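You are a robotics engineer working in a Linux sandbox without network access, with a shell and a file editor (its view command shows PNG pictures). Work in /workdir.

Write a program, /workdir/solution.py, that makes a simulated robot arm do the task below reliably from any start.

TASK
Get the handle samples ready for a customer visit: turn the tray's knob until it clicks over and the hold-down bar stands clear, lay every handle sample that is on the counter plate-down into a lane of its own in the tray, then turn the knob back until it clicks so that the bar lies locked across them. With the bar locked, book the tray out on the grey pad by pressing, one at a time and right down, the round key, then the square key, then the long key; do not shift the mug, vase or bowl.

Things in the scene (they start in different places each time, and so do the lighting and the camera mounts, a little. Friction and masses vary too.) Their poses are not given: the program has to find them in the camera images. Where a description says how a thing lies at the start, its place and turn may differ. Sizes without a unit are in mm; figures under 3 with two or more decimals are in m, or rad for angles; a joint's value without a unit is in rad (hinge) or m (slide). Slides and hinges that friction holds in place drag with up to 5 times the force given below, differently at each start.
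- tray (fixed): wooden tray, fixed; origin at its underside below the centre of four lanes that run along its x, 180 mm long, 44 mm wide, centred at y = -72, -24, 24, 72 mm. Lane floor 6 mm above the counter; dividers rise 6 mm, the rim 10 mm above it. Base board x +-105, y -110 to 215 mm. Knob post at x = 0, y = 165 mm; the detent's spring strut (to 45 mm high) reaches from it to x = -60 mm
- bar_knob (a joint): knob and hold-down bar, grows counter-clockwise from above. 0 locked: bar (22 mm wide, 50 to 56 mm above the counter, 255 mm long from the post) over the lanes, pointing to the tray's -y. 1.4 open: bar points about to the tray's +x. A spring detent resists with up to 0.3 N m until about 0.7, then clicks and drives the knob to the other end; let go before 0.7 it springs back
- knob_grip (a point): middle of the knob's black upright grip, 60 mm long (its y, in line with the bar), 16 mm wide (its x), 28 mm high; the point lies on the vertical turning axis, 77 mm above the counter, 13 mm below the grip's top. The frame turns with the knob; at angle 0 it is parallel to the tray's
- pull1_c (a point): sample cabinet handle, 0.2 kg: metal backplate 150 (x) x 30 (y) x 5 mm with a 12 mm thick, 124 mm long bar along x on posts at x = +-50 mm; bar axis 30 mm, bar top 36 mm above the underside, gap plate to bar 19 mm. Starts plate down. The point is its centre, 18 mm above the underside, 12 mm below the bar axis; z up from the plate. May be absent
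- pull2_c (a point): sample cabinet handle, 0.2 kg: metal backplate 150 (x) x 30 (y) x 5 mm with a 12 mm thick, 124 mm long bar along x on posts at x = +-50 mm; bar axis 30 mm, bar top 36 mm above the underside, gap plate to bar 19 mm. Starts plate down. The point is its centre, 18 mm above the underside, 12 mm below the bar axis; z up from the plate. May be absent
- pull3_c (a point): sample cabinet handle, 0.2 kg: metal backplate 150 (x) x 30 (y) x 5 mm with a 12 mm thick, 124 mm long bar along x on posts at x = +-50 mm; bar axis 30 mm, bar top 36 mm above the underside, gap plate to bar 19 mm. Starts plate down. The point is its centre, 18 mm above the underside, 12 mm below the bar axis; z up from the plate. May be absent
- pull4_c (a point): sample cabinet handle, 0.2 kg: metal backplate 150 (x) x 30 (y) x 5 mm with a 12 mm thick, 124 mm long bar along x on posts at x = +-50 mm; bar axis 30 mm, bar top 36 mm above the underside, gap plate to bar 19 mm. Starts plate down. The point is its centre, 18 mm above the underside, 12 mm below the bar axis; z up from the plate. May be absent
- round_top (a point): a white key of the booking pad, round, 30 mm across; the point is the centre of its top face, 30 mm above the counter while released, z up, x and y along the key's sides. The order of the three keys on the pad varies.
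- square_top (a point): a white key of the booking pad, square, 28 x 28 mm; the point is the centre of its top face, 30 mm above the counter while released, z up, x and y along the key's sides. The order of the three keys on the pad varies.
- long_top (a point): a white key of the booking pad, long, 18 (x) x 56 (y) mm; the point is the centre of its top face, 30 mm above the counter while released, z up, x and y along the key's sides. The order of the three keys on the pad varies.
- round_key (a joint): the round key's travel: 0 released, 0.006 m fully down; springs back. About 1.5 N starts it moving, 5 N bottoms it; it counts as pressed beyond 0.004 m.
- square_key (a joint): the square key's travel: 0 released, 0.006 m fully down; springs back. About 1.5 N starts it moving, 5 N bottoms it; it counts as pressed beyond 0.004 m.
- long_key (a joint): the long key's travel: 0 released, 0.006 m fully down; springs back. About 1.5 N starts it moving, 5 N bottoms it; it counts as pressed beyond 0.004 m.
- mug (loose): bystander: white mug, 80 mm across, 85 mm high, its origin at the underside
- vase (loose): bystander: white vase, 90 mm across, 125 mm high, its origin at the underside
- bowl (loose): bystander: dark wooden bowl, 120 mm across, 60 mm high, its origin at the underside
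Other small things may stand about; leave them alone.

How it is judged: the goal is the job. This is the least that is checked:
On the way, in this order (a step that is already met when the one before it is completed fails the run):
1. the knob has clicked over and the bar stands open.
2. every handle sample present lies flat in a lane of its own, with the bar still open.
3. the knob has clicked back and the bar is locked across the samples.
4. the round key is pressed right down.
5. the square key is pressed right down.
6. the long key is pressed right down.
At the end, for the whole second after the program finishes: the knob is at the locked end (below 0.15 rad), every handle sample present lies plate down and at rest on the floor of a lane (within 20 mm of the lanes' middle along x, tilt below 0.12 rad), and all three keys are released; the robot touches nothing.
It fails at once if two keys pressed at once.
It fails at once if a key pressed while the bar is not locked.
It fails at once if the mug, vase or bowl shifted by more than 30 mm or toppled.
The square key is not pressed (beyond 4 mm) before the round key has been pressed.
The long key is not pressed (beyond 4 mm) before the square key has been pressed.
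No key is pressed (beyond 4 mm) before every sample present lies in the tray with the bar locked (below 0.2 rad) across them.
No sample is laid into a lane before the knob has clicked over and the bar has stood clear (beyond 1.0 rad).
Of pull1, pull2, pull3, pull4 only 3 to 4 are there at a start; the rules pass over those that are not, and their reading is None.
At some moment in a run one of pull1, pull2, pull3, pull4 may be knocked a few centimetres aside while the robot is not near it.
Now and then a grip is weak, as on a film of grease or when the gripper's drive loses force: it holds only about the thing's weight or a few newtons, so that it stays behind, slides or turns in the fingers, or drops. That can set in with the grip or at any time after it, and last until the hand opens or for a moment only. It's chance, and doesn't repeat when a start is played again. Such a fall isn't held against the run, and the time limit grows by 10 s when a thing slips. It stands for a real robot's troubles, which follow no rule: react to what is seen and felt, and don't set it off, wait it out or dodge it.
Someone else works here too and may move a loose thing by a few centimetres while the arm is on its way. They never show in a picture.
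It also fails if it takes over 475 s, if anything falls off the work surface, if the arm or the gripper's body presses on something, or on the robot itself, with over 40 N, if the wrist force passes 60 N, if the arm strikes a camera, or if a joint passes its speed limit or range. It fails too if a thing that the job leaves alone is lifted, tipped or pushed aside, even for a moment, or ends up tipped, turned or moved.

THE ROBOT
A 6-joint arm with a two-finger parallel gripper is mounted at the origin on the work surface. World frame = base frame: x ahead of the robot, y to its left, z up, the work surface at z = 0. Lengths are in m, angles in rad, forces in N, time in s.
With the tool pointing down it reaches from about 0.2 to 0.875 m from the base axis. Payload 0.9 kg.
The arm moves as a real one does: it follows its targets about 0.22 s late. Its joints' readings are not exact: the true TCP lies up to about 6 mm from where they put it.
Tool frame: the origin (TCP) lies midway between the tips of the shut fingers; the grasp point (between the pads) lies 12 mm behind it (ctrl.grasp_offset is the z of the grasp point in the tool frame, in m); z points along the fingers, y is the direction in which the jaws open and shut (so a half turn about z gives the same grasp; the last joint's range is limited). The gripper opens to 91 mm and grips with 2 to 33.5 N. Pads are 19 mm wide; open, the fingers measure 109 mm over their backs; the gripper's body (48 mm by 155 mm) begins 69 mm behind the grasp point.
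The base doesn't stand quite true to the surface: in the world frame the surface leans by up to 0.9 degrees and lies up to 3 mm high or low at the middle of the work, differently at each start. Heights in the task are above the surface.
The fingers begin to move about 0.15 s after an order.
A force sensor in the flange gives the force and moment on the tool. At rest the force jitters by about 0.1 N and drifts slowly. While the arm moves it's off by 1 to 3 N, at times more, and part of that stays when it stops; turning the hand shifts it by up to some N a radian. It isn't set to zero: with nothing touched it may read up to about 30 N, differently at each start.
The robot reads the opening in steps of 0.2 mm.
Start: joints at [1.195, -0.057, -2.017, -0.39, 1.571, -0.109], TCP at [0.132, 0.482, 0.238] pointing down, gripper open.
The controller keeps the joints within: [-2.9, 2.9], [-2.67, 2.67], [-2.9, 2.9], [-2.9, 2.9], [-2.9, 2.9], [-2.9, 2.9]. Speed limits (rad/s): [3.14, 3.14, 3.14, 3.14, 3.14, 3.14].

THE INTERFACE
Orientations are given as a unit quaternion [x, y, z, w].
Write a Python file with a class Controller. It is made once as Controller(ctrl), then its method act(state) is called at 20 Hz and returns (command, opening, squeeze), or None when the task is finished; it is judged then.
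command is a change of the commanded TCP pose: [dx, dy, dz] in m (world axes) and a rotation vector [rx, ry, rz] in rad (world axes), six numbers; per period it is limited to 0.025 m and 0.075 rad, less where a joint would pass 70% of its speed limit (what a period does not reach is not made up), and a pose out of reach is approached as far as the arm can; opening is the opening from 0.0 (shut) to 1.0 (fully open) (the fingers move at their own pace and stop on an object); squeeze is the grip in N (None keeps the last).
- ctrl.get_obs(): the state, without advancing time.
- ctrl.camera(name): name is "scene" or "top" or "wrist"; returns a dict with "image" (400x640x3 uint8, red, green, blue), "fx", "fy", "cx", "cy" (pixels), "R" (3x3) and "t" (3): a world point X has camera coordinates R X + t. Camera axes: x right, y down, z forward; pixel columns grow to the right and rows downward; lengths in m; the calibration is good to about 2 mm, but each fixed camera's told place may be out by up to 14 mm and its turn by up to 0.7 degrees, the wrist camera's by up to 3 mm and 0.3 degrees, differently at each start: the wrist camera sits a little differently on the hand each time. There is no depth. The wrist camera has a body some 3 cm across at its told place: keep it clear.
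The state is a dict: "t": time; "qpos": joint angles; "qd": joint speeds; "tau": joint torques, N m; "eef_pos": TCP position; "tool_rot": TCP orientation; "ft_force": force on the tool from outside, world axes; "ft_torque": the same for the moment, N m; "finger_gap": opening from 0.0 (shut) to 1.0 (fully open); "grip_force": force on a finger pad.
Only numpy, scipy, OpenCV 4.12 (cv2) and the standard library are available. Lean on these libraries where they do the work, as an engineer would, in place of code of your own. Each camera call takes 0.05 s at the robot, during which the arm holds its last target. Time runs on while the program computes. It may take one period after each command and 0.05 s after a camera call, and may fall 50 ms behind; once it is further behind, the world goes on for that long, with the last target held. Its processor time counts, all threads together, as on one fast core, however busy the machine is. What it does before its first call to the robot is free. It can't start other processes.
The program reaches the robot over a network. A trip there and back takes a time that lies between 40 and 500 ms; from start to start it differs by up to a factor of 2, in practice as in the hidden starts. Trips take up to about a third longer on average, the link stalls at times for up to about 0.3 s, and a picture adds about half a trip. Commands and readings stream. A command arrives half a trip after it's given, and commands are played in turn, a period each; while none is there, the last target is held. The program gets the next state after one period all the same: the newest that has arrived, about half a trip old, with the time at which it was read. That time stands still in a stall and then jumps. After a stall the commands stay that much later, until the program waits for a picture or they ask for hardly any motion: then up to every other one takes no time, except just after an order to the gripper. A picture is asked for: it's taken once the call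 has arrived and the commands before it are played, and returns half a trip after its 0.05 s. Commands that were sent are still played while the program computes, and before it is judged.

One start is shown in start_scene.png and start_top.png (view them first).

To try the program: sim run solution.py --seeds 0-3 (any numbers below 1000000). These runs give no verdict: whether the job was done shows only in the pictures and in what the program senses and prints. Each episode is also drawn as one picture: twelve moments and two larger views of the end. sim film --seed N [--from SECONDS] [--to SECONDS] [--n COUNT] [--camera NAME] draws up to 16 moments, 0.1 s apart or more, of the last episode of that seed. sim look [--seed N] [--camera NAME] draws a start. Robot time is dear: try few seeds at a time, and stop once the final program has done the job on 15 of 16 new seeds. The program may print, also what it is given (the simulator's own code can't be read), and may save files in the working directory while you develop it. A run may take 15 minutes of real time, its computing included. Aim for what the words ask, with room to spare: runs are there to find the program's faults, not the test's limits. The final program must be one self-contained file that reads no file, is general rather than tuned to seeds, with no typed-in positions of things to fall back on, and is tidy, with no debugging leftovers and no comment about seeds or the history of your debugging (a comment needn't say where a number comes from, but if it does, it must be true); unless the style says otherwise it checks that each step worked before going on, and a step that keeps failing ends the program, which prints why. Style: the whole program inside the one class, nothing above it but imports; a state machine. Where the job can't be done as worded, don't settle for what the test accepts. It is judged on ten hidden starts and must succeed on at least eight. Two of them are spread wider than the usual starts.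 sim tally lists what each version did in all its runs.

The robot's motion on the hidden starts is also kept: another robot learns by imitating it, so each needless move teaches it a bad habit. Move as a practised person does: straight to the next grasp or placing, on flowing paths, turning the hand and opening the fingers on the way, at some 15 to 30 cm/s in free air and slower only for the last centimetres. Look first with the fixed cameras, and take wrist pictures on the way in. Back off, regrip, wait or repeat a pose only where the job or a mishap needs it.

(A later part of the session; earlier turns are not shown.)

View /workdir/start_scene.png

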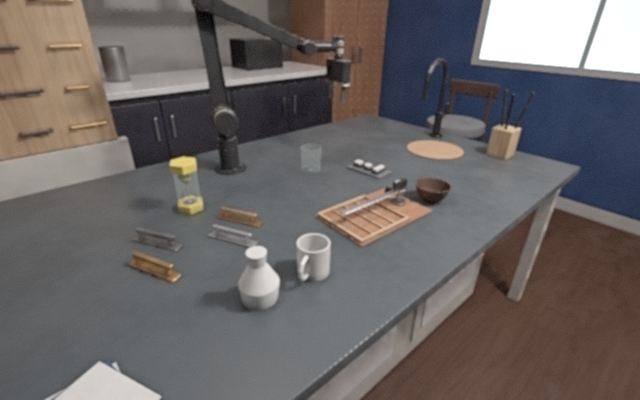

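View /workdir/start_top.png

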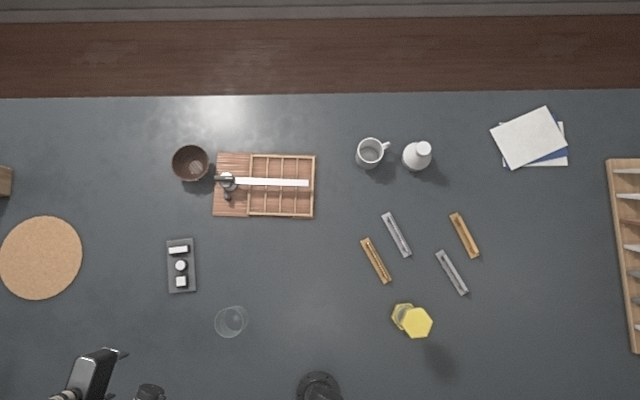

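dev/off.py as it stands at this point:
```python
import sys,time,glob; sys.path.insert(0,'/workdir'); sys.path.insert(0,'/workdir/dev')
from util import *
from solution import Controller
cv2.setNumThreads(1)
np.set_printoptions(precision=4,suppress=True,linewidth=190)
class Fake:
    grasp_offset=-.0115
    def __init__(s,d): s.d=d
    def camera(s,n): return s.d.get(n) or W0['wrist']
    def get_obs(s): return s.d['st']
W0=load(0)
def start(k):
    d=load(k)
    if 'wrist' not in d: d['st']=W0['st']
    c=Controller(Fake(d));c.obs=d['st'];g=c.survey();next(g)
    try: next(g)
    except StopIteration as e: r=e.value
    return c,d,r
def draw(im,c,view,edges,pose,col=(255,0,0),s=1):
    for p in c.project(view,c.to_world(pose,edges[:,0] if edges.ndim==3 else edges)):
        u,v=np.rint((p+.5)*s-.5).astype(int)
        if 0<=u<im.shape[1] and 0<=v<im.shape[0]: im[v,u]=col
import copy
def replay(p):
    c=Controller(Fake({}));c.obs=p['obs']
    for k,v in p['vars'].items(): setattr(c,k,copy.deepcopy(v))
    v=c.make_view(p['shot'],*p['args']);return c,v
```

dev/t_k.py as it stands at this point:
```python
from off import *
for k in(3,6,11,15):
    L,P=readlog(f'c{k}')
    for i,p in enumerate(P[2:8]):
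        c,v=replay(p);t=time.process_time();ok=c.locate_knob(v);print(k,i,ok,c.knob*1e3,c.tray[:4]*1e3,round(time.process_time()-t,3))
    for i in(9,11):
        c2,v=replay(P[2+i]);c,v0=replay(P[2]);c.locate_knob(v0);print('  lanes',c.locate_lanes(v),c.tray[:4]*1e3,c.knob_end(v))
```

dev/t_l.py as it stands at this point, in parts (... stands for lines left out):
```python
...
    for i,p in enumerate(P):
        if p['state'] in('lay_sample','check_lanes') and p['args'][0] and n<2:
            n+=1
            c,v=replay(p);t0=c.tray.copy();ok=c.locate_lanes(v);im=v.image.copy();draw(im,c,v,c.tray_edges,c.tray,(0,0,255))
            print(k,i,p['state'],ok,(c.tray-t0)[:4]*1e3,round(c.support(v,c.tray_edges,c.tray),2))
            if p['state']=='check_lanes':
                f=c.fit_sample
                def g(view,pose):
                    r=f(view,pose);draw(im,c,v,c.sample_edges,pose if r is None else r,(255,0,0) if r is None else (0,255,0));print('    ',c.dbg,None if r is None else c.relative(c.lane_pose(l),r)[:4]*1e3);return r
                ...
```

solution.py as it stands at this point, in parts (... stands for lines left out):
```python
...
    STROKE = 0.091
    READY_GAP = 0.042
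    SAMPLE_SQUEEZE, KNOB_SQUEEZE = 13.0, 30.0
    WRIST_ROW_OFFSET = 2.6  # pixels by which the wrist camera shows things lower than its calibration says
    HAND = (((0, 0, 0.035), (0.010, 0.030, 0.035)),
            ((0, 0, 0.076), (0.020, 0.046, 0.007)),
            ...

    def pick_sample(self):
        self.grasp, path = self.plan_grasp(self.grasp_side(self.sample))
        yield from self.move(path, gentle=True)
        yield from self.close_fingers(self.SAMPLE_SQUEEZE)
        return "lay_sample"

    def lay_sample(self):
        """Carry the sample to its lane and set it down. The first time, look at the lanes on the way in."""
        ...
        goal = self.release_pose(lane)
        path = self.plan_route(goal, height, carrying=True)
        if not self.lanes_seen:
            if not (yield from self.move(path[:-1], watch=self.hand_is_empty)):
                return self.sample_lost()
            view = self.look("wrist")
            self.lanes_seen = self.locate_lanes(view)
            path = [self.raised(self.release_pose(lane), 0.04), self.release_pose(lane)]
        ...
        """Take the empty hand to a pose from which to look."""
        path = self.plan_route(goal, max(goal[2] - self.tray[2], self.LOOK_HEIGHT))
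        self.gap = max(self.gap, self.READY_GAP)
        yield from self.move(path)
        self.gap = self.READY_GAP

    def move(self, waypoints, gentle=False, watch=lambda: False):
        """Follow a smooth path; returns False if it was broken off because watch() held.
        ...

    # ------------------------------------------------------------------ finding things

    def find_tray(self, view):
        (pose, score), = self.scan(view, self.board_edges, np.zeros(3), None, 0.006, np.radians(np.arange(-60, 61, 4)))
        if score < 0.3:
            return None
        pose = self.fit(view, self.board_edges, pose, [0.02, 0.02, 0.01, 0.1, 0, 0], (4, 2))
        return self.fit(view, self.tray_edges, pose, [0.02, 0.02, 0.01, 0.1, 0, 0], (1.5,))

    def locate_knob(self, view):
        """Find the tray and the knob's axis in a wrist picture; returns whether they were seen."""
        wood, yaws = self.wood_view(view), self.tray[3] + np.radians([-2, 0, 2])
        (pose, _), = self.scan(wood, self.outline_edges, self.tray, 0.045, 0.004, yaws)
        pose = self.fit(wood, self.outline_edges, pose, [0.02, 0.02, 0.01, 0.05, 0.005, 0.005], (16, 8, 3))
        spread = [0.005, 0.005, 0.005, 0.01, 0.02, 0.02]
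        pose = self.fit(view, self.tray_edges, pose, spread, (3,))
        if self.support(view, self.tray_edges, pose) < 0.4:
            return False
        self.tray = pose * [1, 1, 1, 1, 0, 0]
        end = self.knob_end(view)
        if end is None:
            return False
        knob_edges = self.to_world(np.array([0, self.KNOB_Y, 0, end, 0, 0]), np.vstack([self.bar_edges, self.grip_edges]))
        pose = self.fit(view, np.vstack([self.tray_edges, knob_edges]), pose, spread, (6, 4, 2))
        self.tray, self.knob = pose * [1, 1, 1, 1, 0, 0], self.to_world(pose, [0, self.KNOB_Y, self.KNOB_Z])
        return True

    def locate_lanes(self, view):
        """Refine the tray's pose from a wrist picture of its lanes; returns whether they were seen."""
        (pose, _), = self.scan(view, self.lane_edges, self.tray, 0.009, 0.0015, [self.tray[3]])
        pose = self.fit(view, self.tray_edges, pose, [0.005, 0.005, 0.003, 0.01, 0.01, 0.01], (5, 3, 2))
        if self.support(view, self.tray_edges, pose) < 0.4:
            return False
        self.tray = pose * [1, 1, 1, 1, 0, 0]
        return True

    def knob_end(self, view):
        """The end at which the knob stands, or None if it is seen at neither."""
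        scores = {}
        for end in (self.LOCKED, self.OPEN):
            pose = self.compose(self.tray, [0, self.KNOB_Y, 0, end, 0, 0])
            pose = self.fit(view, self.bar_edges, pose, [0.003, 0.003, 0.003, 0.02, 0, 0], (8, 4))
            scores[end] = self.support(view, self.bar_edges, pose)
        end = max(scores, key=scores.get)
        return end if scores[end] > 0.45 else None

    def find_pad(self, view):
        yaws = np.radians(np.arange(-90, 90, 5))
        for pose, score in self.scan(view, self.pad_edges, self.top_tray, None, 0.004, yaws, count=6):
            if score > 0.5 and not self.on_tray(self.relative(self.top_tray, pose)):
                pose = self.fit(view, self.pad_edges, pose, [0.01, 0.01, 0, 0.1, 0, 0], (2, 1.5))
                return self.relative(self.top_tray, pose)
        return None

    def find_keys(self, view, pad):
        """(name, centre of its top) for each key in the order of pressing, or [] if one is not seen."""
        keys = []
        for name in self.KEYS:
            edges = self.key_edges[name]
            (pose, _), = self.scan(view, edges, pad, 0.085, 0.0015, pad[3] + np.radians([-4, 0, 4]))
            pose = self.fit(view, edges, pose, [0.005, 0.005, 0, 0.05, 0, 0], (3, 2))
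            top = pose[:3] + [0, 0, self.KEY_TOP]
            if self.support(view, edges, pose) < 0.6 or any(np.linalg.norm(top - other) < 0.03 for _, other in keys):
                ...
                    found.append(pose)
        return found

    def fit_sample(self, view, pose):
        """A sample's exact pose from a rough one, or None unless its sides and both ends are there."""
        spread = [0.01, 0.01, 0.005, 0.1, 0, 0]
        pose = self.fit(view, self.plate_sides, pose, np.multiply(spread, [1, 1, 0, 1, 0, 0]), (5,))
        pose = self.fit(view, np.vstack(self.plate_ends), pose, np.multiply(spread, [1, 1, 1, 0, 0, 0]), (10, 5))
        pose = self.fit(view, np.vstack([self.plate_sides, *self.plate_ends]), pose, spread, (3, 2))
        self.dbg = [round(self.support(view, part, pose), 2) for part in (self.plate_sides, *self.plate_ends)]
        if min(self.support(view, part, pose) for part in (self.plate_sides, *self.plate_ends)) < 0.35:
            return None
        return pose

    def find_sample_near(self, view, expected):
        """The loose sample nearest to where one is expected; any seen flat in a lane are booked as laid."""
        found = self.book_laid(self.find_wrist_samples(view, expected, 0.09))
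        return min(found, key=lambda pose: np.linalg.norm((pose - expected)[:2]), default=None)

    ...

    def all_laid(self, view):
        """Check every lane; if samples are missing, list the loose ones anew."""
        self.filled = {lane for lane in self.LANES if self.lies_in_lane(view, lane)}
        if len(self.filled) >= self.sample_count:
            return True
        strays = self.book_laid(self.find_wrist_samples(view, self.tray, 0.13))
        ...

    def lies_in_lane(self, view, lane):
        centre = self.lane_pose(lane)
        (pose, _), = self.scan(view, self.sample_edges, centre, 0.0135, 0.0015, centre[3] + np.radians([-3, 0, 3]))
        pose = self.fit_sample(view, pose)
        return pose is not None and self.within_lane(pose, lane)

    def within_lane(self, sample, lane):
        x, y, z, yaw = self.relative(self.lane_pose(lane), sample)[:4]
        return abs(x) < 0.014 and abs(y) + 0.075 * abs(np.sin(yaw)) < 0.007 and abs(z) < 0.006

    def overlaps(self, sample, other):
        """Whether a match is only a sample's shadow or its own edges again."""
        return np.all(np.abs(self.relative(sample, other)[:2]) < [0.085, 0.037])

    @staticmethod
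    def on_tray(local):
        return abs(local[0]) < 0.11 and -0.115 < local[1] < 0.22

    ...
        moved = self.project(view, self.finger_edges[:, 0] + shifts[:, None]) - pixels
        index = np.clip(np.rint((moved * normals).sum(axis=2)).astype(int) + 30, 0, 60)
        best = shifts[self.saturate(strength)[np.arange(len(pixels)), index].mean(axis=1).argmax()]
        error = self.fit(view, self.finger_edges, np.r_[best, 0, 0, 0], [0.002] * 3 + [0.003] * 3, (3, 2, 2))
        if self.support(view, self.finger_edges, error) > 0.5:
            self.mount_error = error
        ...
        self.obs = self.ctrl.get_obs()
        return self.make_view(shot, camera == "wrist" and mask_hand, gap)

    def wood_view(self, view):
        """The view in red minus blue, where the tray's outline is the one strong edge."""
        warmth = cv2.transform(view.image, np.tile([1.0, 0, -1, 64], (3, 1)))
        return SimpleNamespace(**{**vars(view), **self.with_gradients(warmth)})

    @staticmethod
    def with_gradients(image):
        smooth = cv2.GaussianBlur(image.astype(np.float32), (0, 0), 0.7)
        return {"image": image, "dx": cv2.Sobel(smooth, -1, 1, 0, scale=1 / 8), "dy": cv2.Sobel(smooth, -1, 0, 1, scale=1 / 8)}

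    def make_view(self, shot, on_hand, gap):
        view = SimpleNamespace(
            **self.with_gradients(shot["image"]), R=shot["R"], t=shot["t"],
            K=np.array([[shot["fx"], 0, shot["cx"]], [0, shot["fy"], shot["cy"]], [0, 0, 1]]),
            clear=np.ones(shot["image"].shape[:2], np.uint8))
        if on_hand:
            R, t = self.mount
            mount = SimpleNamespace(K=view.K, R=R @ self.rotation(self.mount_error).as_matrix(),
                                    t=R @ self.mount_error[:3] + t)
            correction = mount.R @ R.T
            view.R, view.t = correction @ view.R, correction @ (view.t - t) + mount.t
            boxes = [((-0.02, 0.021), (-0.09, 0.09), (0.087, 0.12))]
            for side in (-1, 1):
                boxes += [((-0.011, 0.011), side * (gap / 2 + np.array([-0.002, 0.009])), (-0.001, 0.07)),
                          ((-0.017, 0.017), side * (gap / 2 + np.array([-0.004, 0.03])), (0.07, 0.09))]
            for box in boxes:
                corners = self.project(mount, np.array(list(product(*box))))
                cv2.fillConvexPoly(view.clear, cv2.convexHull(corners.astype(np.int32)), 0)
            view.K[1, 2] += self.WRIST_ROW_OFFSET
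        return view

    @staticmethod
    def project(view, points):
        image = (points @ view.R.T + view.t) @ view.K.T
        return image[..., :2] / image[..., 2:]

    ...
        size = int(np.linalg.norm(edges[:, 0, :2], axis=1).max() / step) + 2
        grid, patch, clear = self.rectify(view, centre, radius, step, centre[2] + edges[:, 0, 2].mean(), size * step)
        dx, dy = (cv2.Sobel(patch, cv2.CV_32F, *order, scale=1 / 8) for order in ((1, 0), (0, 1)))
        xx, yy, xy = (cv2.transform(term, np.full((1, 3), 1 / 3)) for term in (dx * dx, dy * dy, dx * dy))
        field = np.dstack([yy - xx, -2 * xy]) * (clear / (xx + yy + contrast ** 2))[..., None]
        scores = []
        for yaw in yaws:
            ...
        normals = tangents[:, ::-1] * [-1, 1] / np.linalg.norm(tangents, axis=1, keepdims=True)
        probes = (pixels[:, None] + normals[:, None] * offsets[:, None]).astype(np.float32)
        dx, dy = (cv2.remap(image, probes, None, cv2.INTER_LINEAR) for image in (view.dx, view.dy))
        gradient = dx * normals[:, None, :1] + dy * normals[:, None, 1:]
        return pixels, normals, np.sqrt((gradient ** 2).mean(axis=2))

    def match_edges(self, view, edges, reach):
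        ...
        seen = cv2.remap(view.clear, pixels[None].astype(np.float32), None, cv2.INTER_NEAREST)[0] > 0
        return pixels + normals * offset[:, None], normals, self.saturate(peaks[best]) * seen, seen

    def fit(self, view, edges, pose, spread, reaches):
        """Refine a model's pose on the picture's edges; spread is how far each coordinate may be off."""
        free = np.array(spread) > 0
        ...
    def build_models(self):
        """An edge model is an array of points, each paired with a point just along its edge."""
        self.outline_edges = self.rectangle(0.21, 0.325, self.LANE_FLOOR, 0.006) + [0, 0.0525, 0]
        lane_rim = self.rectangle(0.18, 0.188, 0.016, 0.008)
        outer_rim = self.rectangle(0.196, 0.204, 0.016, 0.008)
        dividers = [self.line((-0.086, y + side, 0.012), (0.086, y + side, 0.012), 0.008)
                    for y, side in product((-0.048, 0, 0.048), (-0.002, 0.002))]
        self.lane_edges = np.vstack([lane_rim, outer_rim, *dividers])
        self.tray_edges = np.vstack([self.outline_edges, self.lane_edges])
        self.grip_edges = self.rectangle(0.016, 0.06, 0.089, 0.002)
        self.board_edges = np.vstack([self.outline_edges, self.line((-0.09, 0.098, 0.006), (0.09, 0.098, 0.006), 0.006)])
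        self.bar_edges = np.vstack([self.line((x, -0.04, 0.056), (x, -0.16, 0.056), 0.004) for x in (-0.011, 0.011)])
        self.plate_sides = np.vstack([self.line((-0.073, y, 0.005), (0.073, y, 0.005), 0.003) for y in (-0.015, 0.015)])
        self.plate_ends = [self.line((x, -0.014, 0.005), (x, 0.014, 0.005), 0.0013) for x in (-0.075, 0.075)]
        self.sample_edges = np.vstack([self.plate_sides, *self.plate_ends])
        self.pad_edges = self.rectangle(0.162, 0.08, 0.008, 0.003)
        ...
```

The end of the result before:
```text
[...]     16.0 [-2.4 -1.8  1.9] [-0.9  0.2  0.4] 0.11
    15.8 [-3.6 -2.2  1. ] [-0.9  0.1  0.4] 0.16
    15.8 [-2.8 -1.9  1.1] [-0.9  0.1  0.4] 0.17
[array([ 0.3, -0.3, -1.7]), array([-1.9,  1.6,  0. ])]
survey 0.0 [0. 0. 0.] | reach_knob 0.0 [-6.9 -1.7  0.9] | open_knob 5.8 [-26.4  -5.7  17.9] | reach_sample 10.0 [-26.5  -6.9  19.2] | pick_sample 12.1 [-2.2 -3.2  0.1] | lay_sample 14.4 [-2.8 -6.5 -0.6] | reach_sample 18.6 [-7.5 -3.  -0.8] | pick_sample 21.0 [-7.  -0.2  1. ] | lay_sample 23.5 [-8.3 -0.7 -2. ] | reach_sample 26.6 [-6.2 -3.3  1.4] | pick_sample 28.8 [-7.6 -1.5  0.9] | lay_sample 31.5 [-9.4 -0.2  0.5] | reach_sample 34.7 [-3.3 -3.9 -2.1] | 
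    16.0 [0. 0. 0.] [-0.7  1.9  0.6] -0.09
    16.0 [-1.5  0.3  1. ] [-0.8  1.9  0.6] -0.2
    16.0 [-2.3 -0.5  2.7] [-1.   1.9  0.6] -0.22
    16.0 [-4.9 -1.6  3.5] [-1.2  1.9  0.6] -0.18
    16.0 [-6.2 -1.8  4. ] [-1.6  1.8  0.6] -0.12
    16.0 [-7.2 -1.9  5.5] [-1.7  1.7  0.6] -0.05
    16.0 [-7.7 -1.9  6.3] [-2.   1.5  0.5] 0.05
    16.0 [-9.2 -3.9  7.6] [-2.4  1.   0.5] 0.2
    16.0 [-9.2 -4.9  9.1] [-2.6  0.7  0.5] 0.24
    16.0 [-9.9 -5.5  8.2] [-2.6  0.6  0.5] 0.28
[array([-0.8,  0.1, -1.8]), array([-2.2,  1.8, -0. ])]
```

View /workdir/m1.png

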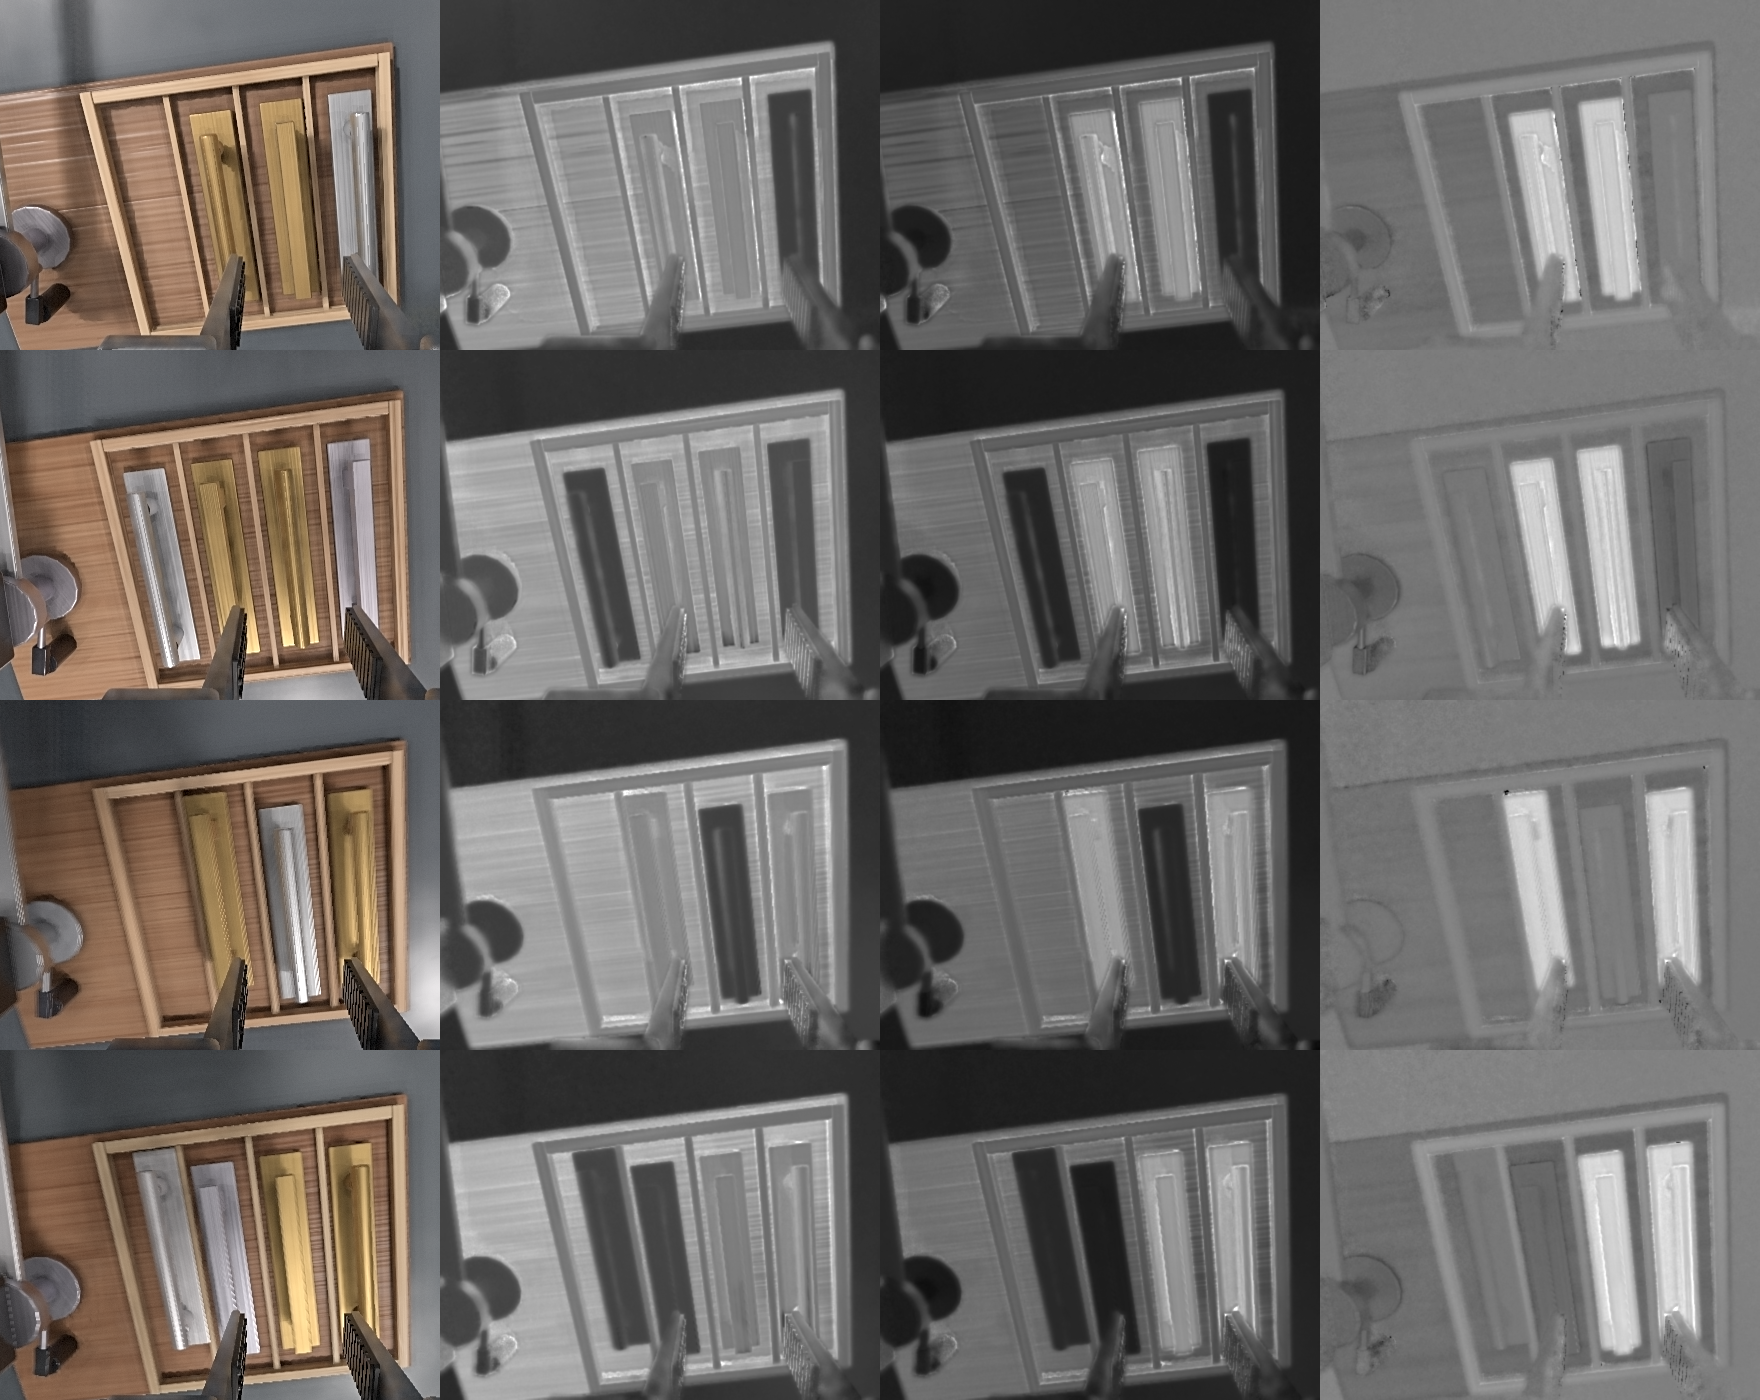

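```bash
cd /workdir; python3 - <<'E'
s=open('solution.py').read()
def between(a,b,new):
    global s
    i=s.index(a);j=s.index(b,i);s=s[:i]+new+s[j:]
between("    def find_tray(","    def find_pad(",'''    def find_tray(self, view):
        (pose, score), = self.scan(view, self.board_edges, np.zeros(3), None, 0.006, np.radians(np.arange(-60, 61, 4)))
        if score < 0.3:
            return None
        return self.fit([(self.wood_view(view), self.outline_edges)], pose, [0.02, 0.02, 0.01, 0.1, 0, 0], (4, 2))

    def tray_parts(self, view, pose):
        """The tray's outline, and those top edges of its light rim and dividers that face away from the camera."""
        edges = self.to_world(pose, self.lane_edges)
        inward = np.cross([0, 0, 1], edges[:, 1] - edges[:, 0])
        to_camera = -view.R.T @ view.t - edges[:, 0]
        away = (inward * to_camera).sum(axis=1) > -0.02 * np.linalg.norm(inward, axis=1)
        return [(self.wood_view(view), self.outline_edges), (self.recoloured(view, view.image[..., 1]), self.lane_edges[away])]

    def locate_knob(self, view):
        """Find the tray and the knob's axis in a wrist picture; returns whether they were seen."""
        parts = self.tray_parts(view, self.tray)
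        (pose, _), = self.scan(*parts[0], self.tray, 0.045, 0.004, self.tray[3] + np.radians([-2, 0, 2]))
        spread = [0.02, 0.02, 0.01, 0.05, 0.006, 0.006]
        pose = self.fit(parts[:1], pose, spread, (16, 8))
        pose = self.fit(parts, pose, spread, (4, 2))
        if self.support(*parts[1], pose) < 0.3:
            return False
        self.tray = pose * [1, 1, 1, 1, 0, 0]
        end = self.knob_end(view)
        if end is None:
            return False
        knob = self.compose(pose, [0, self.KNOB_Y, 0, end, 0, 0])
        knob = self.fit([(view, self.bar_edges), (view, self.grip_edges)], knob, [0.001, 0.001, 0, 0.01, 0, 0], (4, 2))
        self.knob = self.to_world(knob, [0, 0, self.KNOB_Z])
        self.dbg = self.relative(pose, knob), pose
        return True

    def locate_lanes(self, view):
        """Refine the tray's pose from a wrist picture of its lanes; returns whether they were seen."""
        parts = self.tray_parts(view, self.tray)
        pose = self.fit(parts, self.tray, [0.004, 0.004, 0.003, 0.01, 0.006, 0.006], (8, 4, 2))
        self.dbg = self.support(*parts[1], pose), pose
        if self.support(*parts[1], pose) < 0.3:
            return False
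        self.tray = pose * [1, 1, 1, 1, 0, 0]
        return True

    def knob_end(self, view):
        """The end at which the knob stands, or None if it is seen at neither."""
        scores = {}
        for end in (self.LOCKED, self.OPEN):
            pose = self.compose(self.tray, [0, self.KNOB_Y, 0, end, 0, 0])
            pose = self.fit([(view, self.bar_edges)], pose, [0.002, 0.002, 0.002, 0.02, 0, 0], (6, 3))
            scores[end] = self.support(view, self.bar_edges, pose)
        self.dbg2 = scores
        end = max(scores, key=scores.get)
        return end if scores[end] > 0.45 else None

''')
s=s.replace("self.fit(view, self.pad_edges, pose,","self.fit([(view, self.pad_edges)], pose,")
s=s.replace("self.fit(view, edges, pose, [0.005","self.fit([(view, edges)], pose, [0.005")
s=s.replace("self.fit(view, self.finger_edges, np","self.fit([(view, self.finger_edges)], np")
between("    def fit_sample(","    def find_sample_near(",'''    def fit_sample(self, view, pose):
        """A sample's exact pose from a rough one, or None unless the sides and ends of its plate are there."""
        sides, ends = ([(view, edges) for edges in group] for group in (self.plate_sides, self.plate_ends))
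        pose = self.fit(sides, pose, [0.01, 0.01, 0, 0.1, 0, 0], (5,))
        pose = self.fit(ends, pose, [0.01, 0.01, 0.004, 0, 0, 0], (10, 5))
        pose = self.fit(sides + ends, pose, [0.01, 0.01, 0.003, 0.1, 0, 0], (3, 2))
        supports = [self.support(*part, pose, if_hidden=1) for part in sides + ends]
        self.dbg = np.round(supports, 2)
        return pose if min(supports) > 0.35 else None

''')
s=s.replace("found = self.book_laid(self.find_wrist_samples(view, expected, 0.09))","found = self.book_laid(self.find_wrist_samples(self.without_wood(view), expected, 0.09))")
s=s.replace('''        self.filled = {lane for lane in self.LANES if self.lies_in_lane(view, lane)}
''','''        view = self.without_wood(view)
        self.filled = {lane for lane in self.LANES if self.lies_in_lane(view, lane)}
''')
s=s.replace("return abs(x) < 0.014 and abs(y) + 0.075 * abs(np.sin(yaw)) < 0.007 and abs(z) < 0.006","return abs(x) < 0.018 and abs(y) + 0.075 * abs(np.sin(yaw)) < 0.0065")
s=s.replace("x, y, z, yaw = self.relative(self.lane_pose(lane), sample)[:4]","x, y, _, yaw = self.relative(self.lane_pose(lane), sample)[:4]")
s=s.replace("centre, 0.0135, 0.0015,","centre, 0.0165, 0.0015,")
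between("    def wood_view(","    def make_view(",'''    def wood_view(self, view):
        """The view in red minus blue, where the tray is bright on a dark ground."""
        return self.recoloured(view, cv2.transform(view.image, np.array([[1.0, 0, -1, 64]])))

    def without_wood(self, view):
        """The view with the tray's wood blacked out, so that its grain, dividers and shadows make no edges."""
        red, green, blue = cv2.split(np.log(cv2.GaussianBlur(view.image.astype(np.float32), (0, 0), 0.7) + 12))
        reddish, brassy = red - green, 2 * green - red - blue
        wood = np.clip((reddish - 0.08) / 0.06, 0, 1) * np.clip((0.19 - brassy) / 0.08, 0, 1)
        outline = self.to_world(self.tray, self.outline_edges[:, 0])
        outline = outline[(outline @ view.R.T + view.t)[:, 2] > 0.05]
        board = np.zeros(wood.shape, np.uint8)
        if len(outline):
            cv2.fillConvexPoly(board, cv2.convexHull(self.project(view, outline).astype(np.int32)), 1)
        return self.recoloured(view, (view.image * (1 - wood * board)[..., None]).astype(np.uint8))

    @staticmethod
    def recoloured(view, image):
        """The same view with another image. In a one-channel image, an edge only counts
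        if it is bright on the left of the model's edge, seen from above."""
        smooth = cv2.GaussianBlur(image.astype(np.float32), (0, 0), 0.7)
        dx, dy = (cv2.Sobel(smooth, -1, *order, scale=1 / 8) for order in ((1, 0), (0, 1)))
        return SimpleNamespace(R=view.R, t=view.t, K=view.K, clear=view.clear, image=image, dx=dx, dy=dy)

''')
s=s.replace('''            **self.with_gradients(shot["image"]), R=shot["R"], t=shot["t"],''','''            R=shot["R"], t=shot["t"],''')
s=s.replace('''            view.K[1, 2] += self.WRIST_ROW_OFFSET
        return view
''','''            view.K[1, 2] += self.WRIST_ROW_OFFSET
            tcp = shot["R"].T @ (t - shot["t"])
            sag = Rotation.from_rotvec(self.SAG * np.array([-tcp[1], tcp[0], 0]) / np.hypot(*tcp[:2])).as_matrix()
            view.R, view.t = view.R @ sag.T, view.t + view.R @ (tcp - sag.T @ tcp)
        return self.recoloured(view, shot["image"])
''')
s=s.replace("    WRIST_ROW_OFFSET","    SAG = 0.018  # the outstretched arm droops by this angle, which its readings do not show\n    WRIST_ROW_OFFSET")
s=s.replace('''        xx, yy, xy = (cv2.transform(term, np.full((1, 3), 1 / 3)) for term in (dx * dx, dy * dy, dx * dy))
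''','''        xx, yy, xy = (cv2.transform(term, np.full((1, 3), 1 / 3)) if patch.ndim == 3 else term
                      for term in (dx * dx, dy * dy, dx * dy))
''')
s=s.replace('''        gradient = dx * normals[:, None, :1] + dy * normals[:, None, 1:]
''','''        if dx.ndim == 2:
            return pixels, normals, np.maximum(-dx * normals[:, :1] - dy * normals[:, 1:], 0)
        gradient = dx * normals[:, None, :1] + dy * normals[:, None, 1:]
''')
between("    def fit(self","    @staticmethod\n    def saturate",'''    def fit(self, parts, pose, spread, reaches):
        """Refine the pose of a model, given as (view, edges) parts, by reweighted least squares.
        spread is how far each coordinate may be off; reaches is how many pixels to search in each round."""
        basis = np.diag(spread)[np.array(spread) > 0]
        change = np.zeros(len(basis))
        points = np.vstack([edges[:, 0] for _, edges in parts])
        for reach in reaches:
            start = pose + change @ basis
            matches = [self.match_edges(view, self.to_world(start, edges), reach) for view, edges in parts]
            targets, normals, weights, _ = map(np.concatenate, zip(*matches))
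            errors = np.array([((self.project(parts[0][0], self.to_world(trial, points)) - targets) * normals).sum(axis=1)
                               for trial in [start, *(start + 0.01 * basis)]])
            slope = (errors[1:] - errors[0]).T / 0.01
            offset = errors[0] - slope @ change
            for width in reach * np.array([1, 0.5, 0.3, 0.2, 0.2, 0.2]):
                trusted = slope.T * weights / (1 + ((offset + slope @ change) / width) ** 2) / max(width, 1) ** 2
                change = np.linalg.solve(trusted @ slope + np.eye(len(change)), -trusted @ offset)
        return pose + change @ basis

    def support(self, view, edges, pose, if_hidden=0):
        """The share of a model's visible edges that the picture shows."""
        edges = self.to_world(pose, edges)
        targets, _, weights, seen = self.match_edges(view, edges, 4)
        close = np.linalg.norm(targets - self.project(view, edges[:, 0]), axis=1) < 1.5
        return (weights * close).sum() / seen.sum() if seen.mean() > 0.3 else if_hidden

''')
between("        lane_rim =","        self.grip_edges",'''        lane_rim = self.rectangle(0.18, 0.188, 0.016, 0.006)[:, ::-1]
        outer_rim = self.rectangle(0.196, 0.204, 0.016, 0.006)
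        dividers = [self.line((0.086 * side, y + 0.002 * side, 0.012), (-0.086 * side, y + 0.002 * side, 0.012), 0.006)
                    for y, side in product((-0.048, 0, 0.048), (-1, 1))]
        self.lane_edges = np.vstack([lane_rim, outer_rim, *dividers])
''')
s=s.replace("self.plate_sides = np.vstack([self.line((-0.073, y, 0.005), (0.073, y, 0.005), 0.003) for y in (-0.015, 0.015)])","self.plate_sides = [self.line((-0.073, y, 0.005), (0.073, y, 0.005), 0.003) for y in (-0.015, 0.015)]")
s=s.replace("np.vstack([self.plate_sides, *self.plate_ends])","np.vstack(self.plate_sides + self.plate_ends)")
s=s.replace('''        yield from self.move(path)
        self.gap = self.READY_GAP
''','''        yield from self.move(path, gentle=True)
        self.gap = self.READY_GAP
        yield from self.hold(0.1)
''')
s=s.replace('''self.move(path[:-1], watch=self.hand_is_empty)):
                return self.sample_lost()
''','''self.move(path[:-1], gentle=True, watch=self.hand_is_empty)):
                return self.sample_lost()
            yield from self.hold(0.1)
''')
open('solution.py','w').write(s)
E
cd dev; sed -i "s/c.tray_edges/c.lane_edges/g; s/round(c.support(v,c.lane_edges,c.tray),2)/round(c.dbg[0],2),c.dbg[1][4:]*1e3,c.knob_end(v),{a:round(float(b),2) for a,b in c.dbg2.items()}/; s/f=c.fit_sample/v=c.without_wood(v);im=v.image.copy();draw(im,c,v,c.lane_edges,c.tray,(0,0,255));f=c.fit_sample/" t_l.py
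cat > t_k.py <<'E'
from off import *
np.set_printoptions(precision=1)
for k in(3,6,11,15):
    L,P=readlog(f'c{k}')
    for i,p in enumerate(P[2:8]):
        c,v=replay(p);t=time.process_time();ok=c.locate_knob(v);print(k,i,ok,c.knob*1e3,c.dbg[1]*1e3,c.dbg[0][:4]*1e3,round(time.process_time()-t,3))
    for i in(9,11):
        c2,v=replay(P[2+i]);c,v0=replay(P[2]);c.locate_knob(v0);print('  lanes',c.locate_lanes(v),c.dbg[1]*1e3,round(c.dbg[0],2),c.knob_end(v))
for k in(3,6,11,119):
    L,P=readlog(k);c,v=replay(P[2]);c.locate_knob(v);print(k,(c.knob-P[3]['vars']['knob'])*1e3,c.dbg[1]*1e3,c.dbg[0][:4]*1e3)
E
python3 t_k.py; python3 t_l.py 3 6 11 119
```

View /workdir/m1.png

```text
3 0 True [463.2 108.3  74.5] [471.  -55.4  -2.1  39.1  -1.2  -2.4] [ -1.3 163.7  -0.   -3.9] 0.023
3 1 True [463.2 108.3  74.5] [471.  -55.4  -2.2  39.4  -1.9  -1.8] [ -1.2 163.7  -0.    5.4] 0.02
3 2 True [462.7 107.5  74.7] [470.4 -56.   -1.8  39.   -1.7  -3.2] [ -1.1 163.5  -0.   10.2] 0.019
3 3 True [462.6 107.4  74.5] [470.2 -56.3  -2.   39.1  -1.8  -2.5] [ -1.  163.6  -0.    5. ] 0.019
3 4 True [464.1 107.9  75.2] [471.6 -57.5  -1.   40.2 -12.1  -4.9] [  0.1 165.2  -0.    2.7] 0.019
3 5 True [464.3 107.5  75.5] [471.5 -57.3  -0.8  39.7 -10.1  -4.6] [  0.1 164.6  -0.    4.2] 0.02
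  lanes True [469.4 -58.1   2.1  39.1  -5.    1.7] 0.8 0.0
  lanes True [469.7 -57.8  -2.   37.7  -3.1  -3.2] 0.67 0.0
6 0 True [649.1 253.4  80.3] [640.2  89.5   4.2 -42.5   2.1  -5.9] [  1.8 163.7  -0.   -2.3] 0.019
6 1 True [649.  253.3  80.4] [640.2  89.6   4.3 -42.6   3.3  -5.5] [  1.5 163.5  -0.   -0.2] 0.019
6 2 True [648.4 252.7  80.3] [639.8  88.6   4.5 -42.2   2.1  -6.8] [  1.5 163.8  -0.   -3. ] 0.019
6 3 True [648.3 252.4  80.2] [639.8  88.4   4.4 -41.7   1.5  -7.2] [  1.6 163.7  -0.   -4.2] 0.019
6 4 True [647.  253.1  81. ] [641.   87.4   5.4 -41.4   5.6  -8.5] [ -1.3 165.1  -0.    7. ] 0.019
6 5 True [649.5 253.   81. ] [641.2  87.6   5.3 -41.    6.9  -7.6] [  1.  165.    0.   -1.1] 0.02
  lanes True [639.6  87.3   5.3 -40.8  -2.2  -1.9] 0.66 0.0
  lanes True [639.6  87.4   3.9 -41.9   4.7  -7.2] 0.57 0.0
11 0 True [505.7 182.1  73.1] [ 475.1   20.    -2.3 -186.    -0.6   -9.7] [  0.1 164.3  -0.    5.6] 0.02
11 1 True [505.2 182.6  73.6] [ 475.6   20.7   -1.6 -179.3   -0.6  -10.8] [  0.2 163.8  -0.  -10. ] 0.019
11 2 True [504.5 182.   74.9] [ 475.    19.9   -0.4 -179.2   -0.1  -10.3] [  0.1 164.   -0.    0.4] 0.019
11 3 True [504.1 181.7  73.7] [ 474.6   19.6   -1.6 -179.3   -0.2  -10.1] [  0.1 164.   -0.    0.5] 0.019
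11 4 True [505.9 181.9  73.6] [ 477.1   17.8   -0.9 -172.9  -10.3  -15.6] [  1.  165.4  -0.   -4.2] 0.02
11 5 True [506.1 181.9  74.6] [ 476.4   18.1   -0.2 -177.4   -9.2  -13. ] [  1.  165.5  -0.    0.4] 0.019
  lanes True [ 475.1   17.8   -2.3 -179.4   -0.4  -11.4] 0.6 0.0
  lanes True [ 475.3   18.    -1.8 -181.2   -1.8  -12.5] 0.63 0.0
15 0 True [559.7 148.5  77.5] [ 530.3  -14.3    0.1 -181.2   -1.3    2.6] [ -0.4 165.7  -0.    2.7] 0.023
15 1 True [559.2 149.2  77.6] [ 530.6  -11.6    0.2 -175.7    0.9    1.9] [  0.  163.5   0.    5.8] 0.024
15 2 True [558.8 148.8  78.5] [ 530.1  -12.3    1.8 -175.5    0.7   -1.6] [  0.  163.5  -0.    1.5] 0.02
15 3 True [558.6 148.7  77.2] [ 530.1  -12.5    0.4 -174.6    0.5   -1.3] [  0.  163.5  -0.    3.1] 0.021
15 4 True [559.6 149.1  77.3] [ 531.3  -13.5    0.5 -168.9   -1.4   -1.6] [  0.7 164.9  -0.    2.8] 0.02
15 5 True [559.6 148.7  78.3] [ 530.5  -13.4    1.  -173.4    0.     2.1] [  0.7 164.9   0.    1.9] 0.019
  lanes True [ 529.   -13.8    2.  -176.5    7.1   -2.8] 0.69 0.0
  lanes True [ 528.8  -14.     0.  -175.2    4.1   -1.8] 0.56 0.0
3 [-1.3 -0.1  0.1] [471.1 -55.4  -2.2  39.5  -1.8  -2.1] [ -1.2 163.8  -0.    3.7]
6 [-1.1 -0.3  0.1] [640.2  89.4   4.3 -42.3   1.5  -6.7] [  1.7 163.6  -0.   -0.2]
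11 [-1.2 -0.4  0.2] [ 475.1   19.5   -2.1 -185.5   -0.7  -11.3] [  0.2 164.4  -0.    3.8]
119 [-1.1 -0.1  0.5] [ 559.9  -53.3    0.9 -138.9   -0.2   -2.1] [  0.4 163.7  -0.    4.5]
3 4 lay_sample True [-3.2276 -0.7895  2.1779  0.5635] 0.75 [ 0.127  15.1761] 1.4 {0.0: 0.39, 1.4: 0.79}
3 7 check_lanes True [-2.111   4.0217  2.3913 -1.4201] 0.74 [-7.0895  1.4668] 1.4 {0.0: 0.08, 1.4: 0.54}
     [0.   0.44 0.   0.67] None
     [0.43 0.62 1.   0.98] [ -1.9146  -3.2079  -7.7608 -21.7162]
     [0.4  0.98 0.44 0.97] [-0.0844 -7.4498 -7.5985  1.5271]
     [0.99 0.99 1.   0.99] [ 1.1652 -5.9153 -3.7931 -3.6794]
6 4 lay_sample True [-2.9103 -1.4339  0.4326 -0.8087] 0.5 [ 6.921  -5.8356] 1.4 {0.0: 0.19, 1.4: 0.51}
6 8 check_lanes True [-3.0028 -3.4711  2.0694 -0.5555] 0.68 [ 8.3896 -1.7033] 1.4 {0.0: 0.14, 1.4: 0.76}
     [1.   0.99 0.74 0.99] [ 0.0184  2.2821  1.068  -7.5046]
     [0.4  0.38 1.   0.92] [ -1.2204   2.8707  -2.2845 -34.3821]
     [0.96 0.   0.72 0.95] None
     [0.99 0.99 1.   0.99] [ 1.3669  0.5468 -9.8831 -0.0831]
11 4 lay_sample True [-3.0401  0.617   4.6011  4.6873] 0.62 [1.7977 9.4201] None {0.0: 0.13, 1.4: 0.18}
11 6 lay_sample True [-3.724  -0.1423  1.9848  7.5119] 0.67 [-3.2661  5.9259] None {0.0: 0.08, 1.4: 0.0}
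119 4 lay_sample True [-2.9843  0.727   2.7719 -2.9247] 0.62 [  3.8293 -12.7912] 1.4 {0.0: 0.14, 1.4: 0.79}
119 8 check_lanes True [-3.3519 -3.4546  2.5396 -3.8385] 0.64 [4.2335 3.16  ] 1.4 {0.0: 0.12, 1.4: 0.93}
     [0.99 0.98 0.68 0.98] [13.8683 -6.5656 -0.8843  5.9217]
     [0.99 0.98 1.   0.99] [ 0.2055  3.6679 -4.2335  5.7641]
     [0.99 0.   0.49 0.97] None
     [0.68 0.71 1.   0.97] [  0.4727   6.4605  -1.6201 -43.2738]
```

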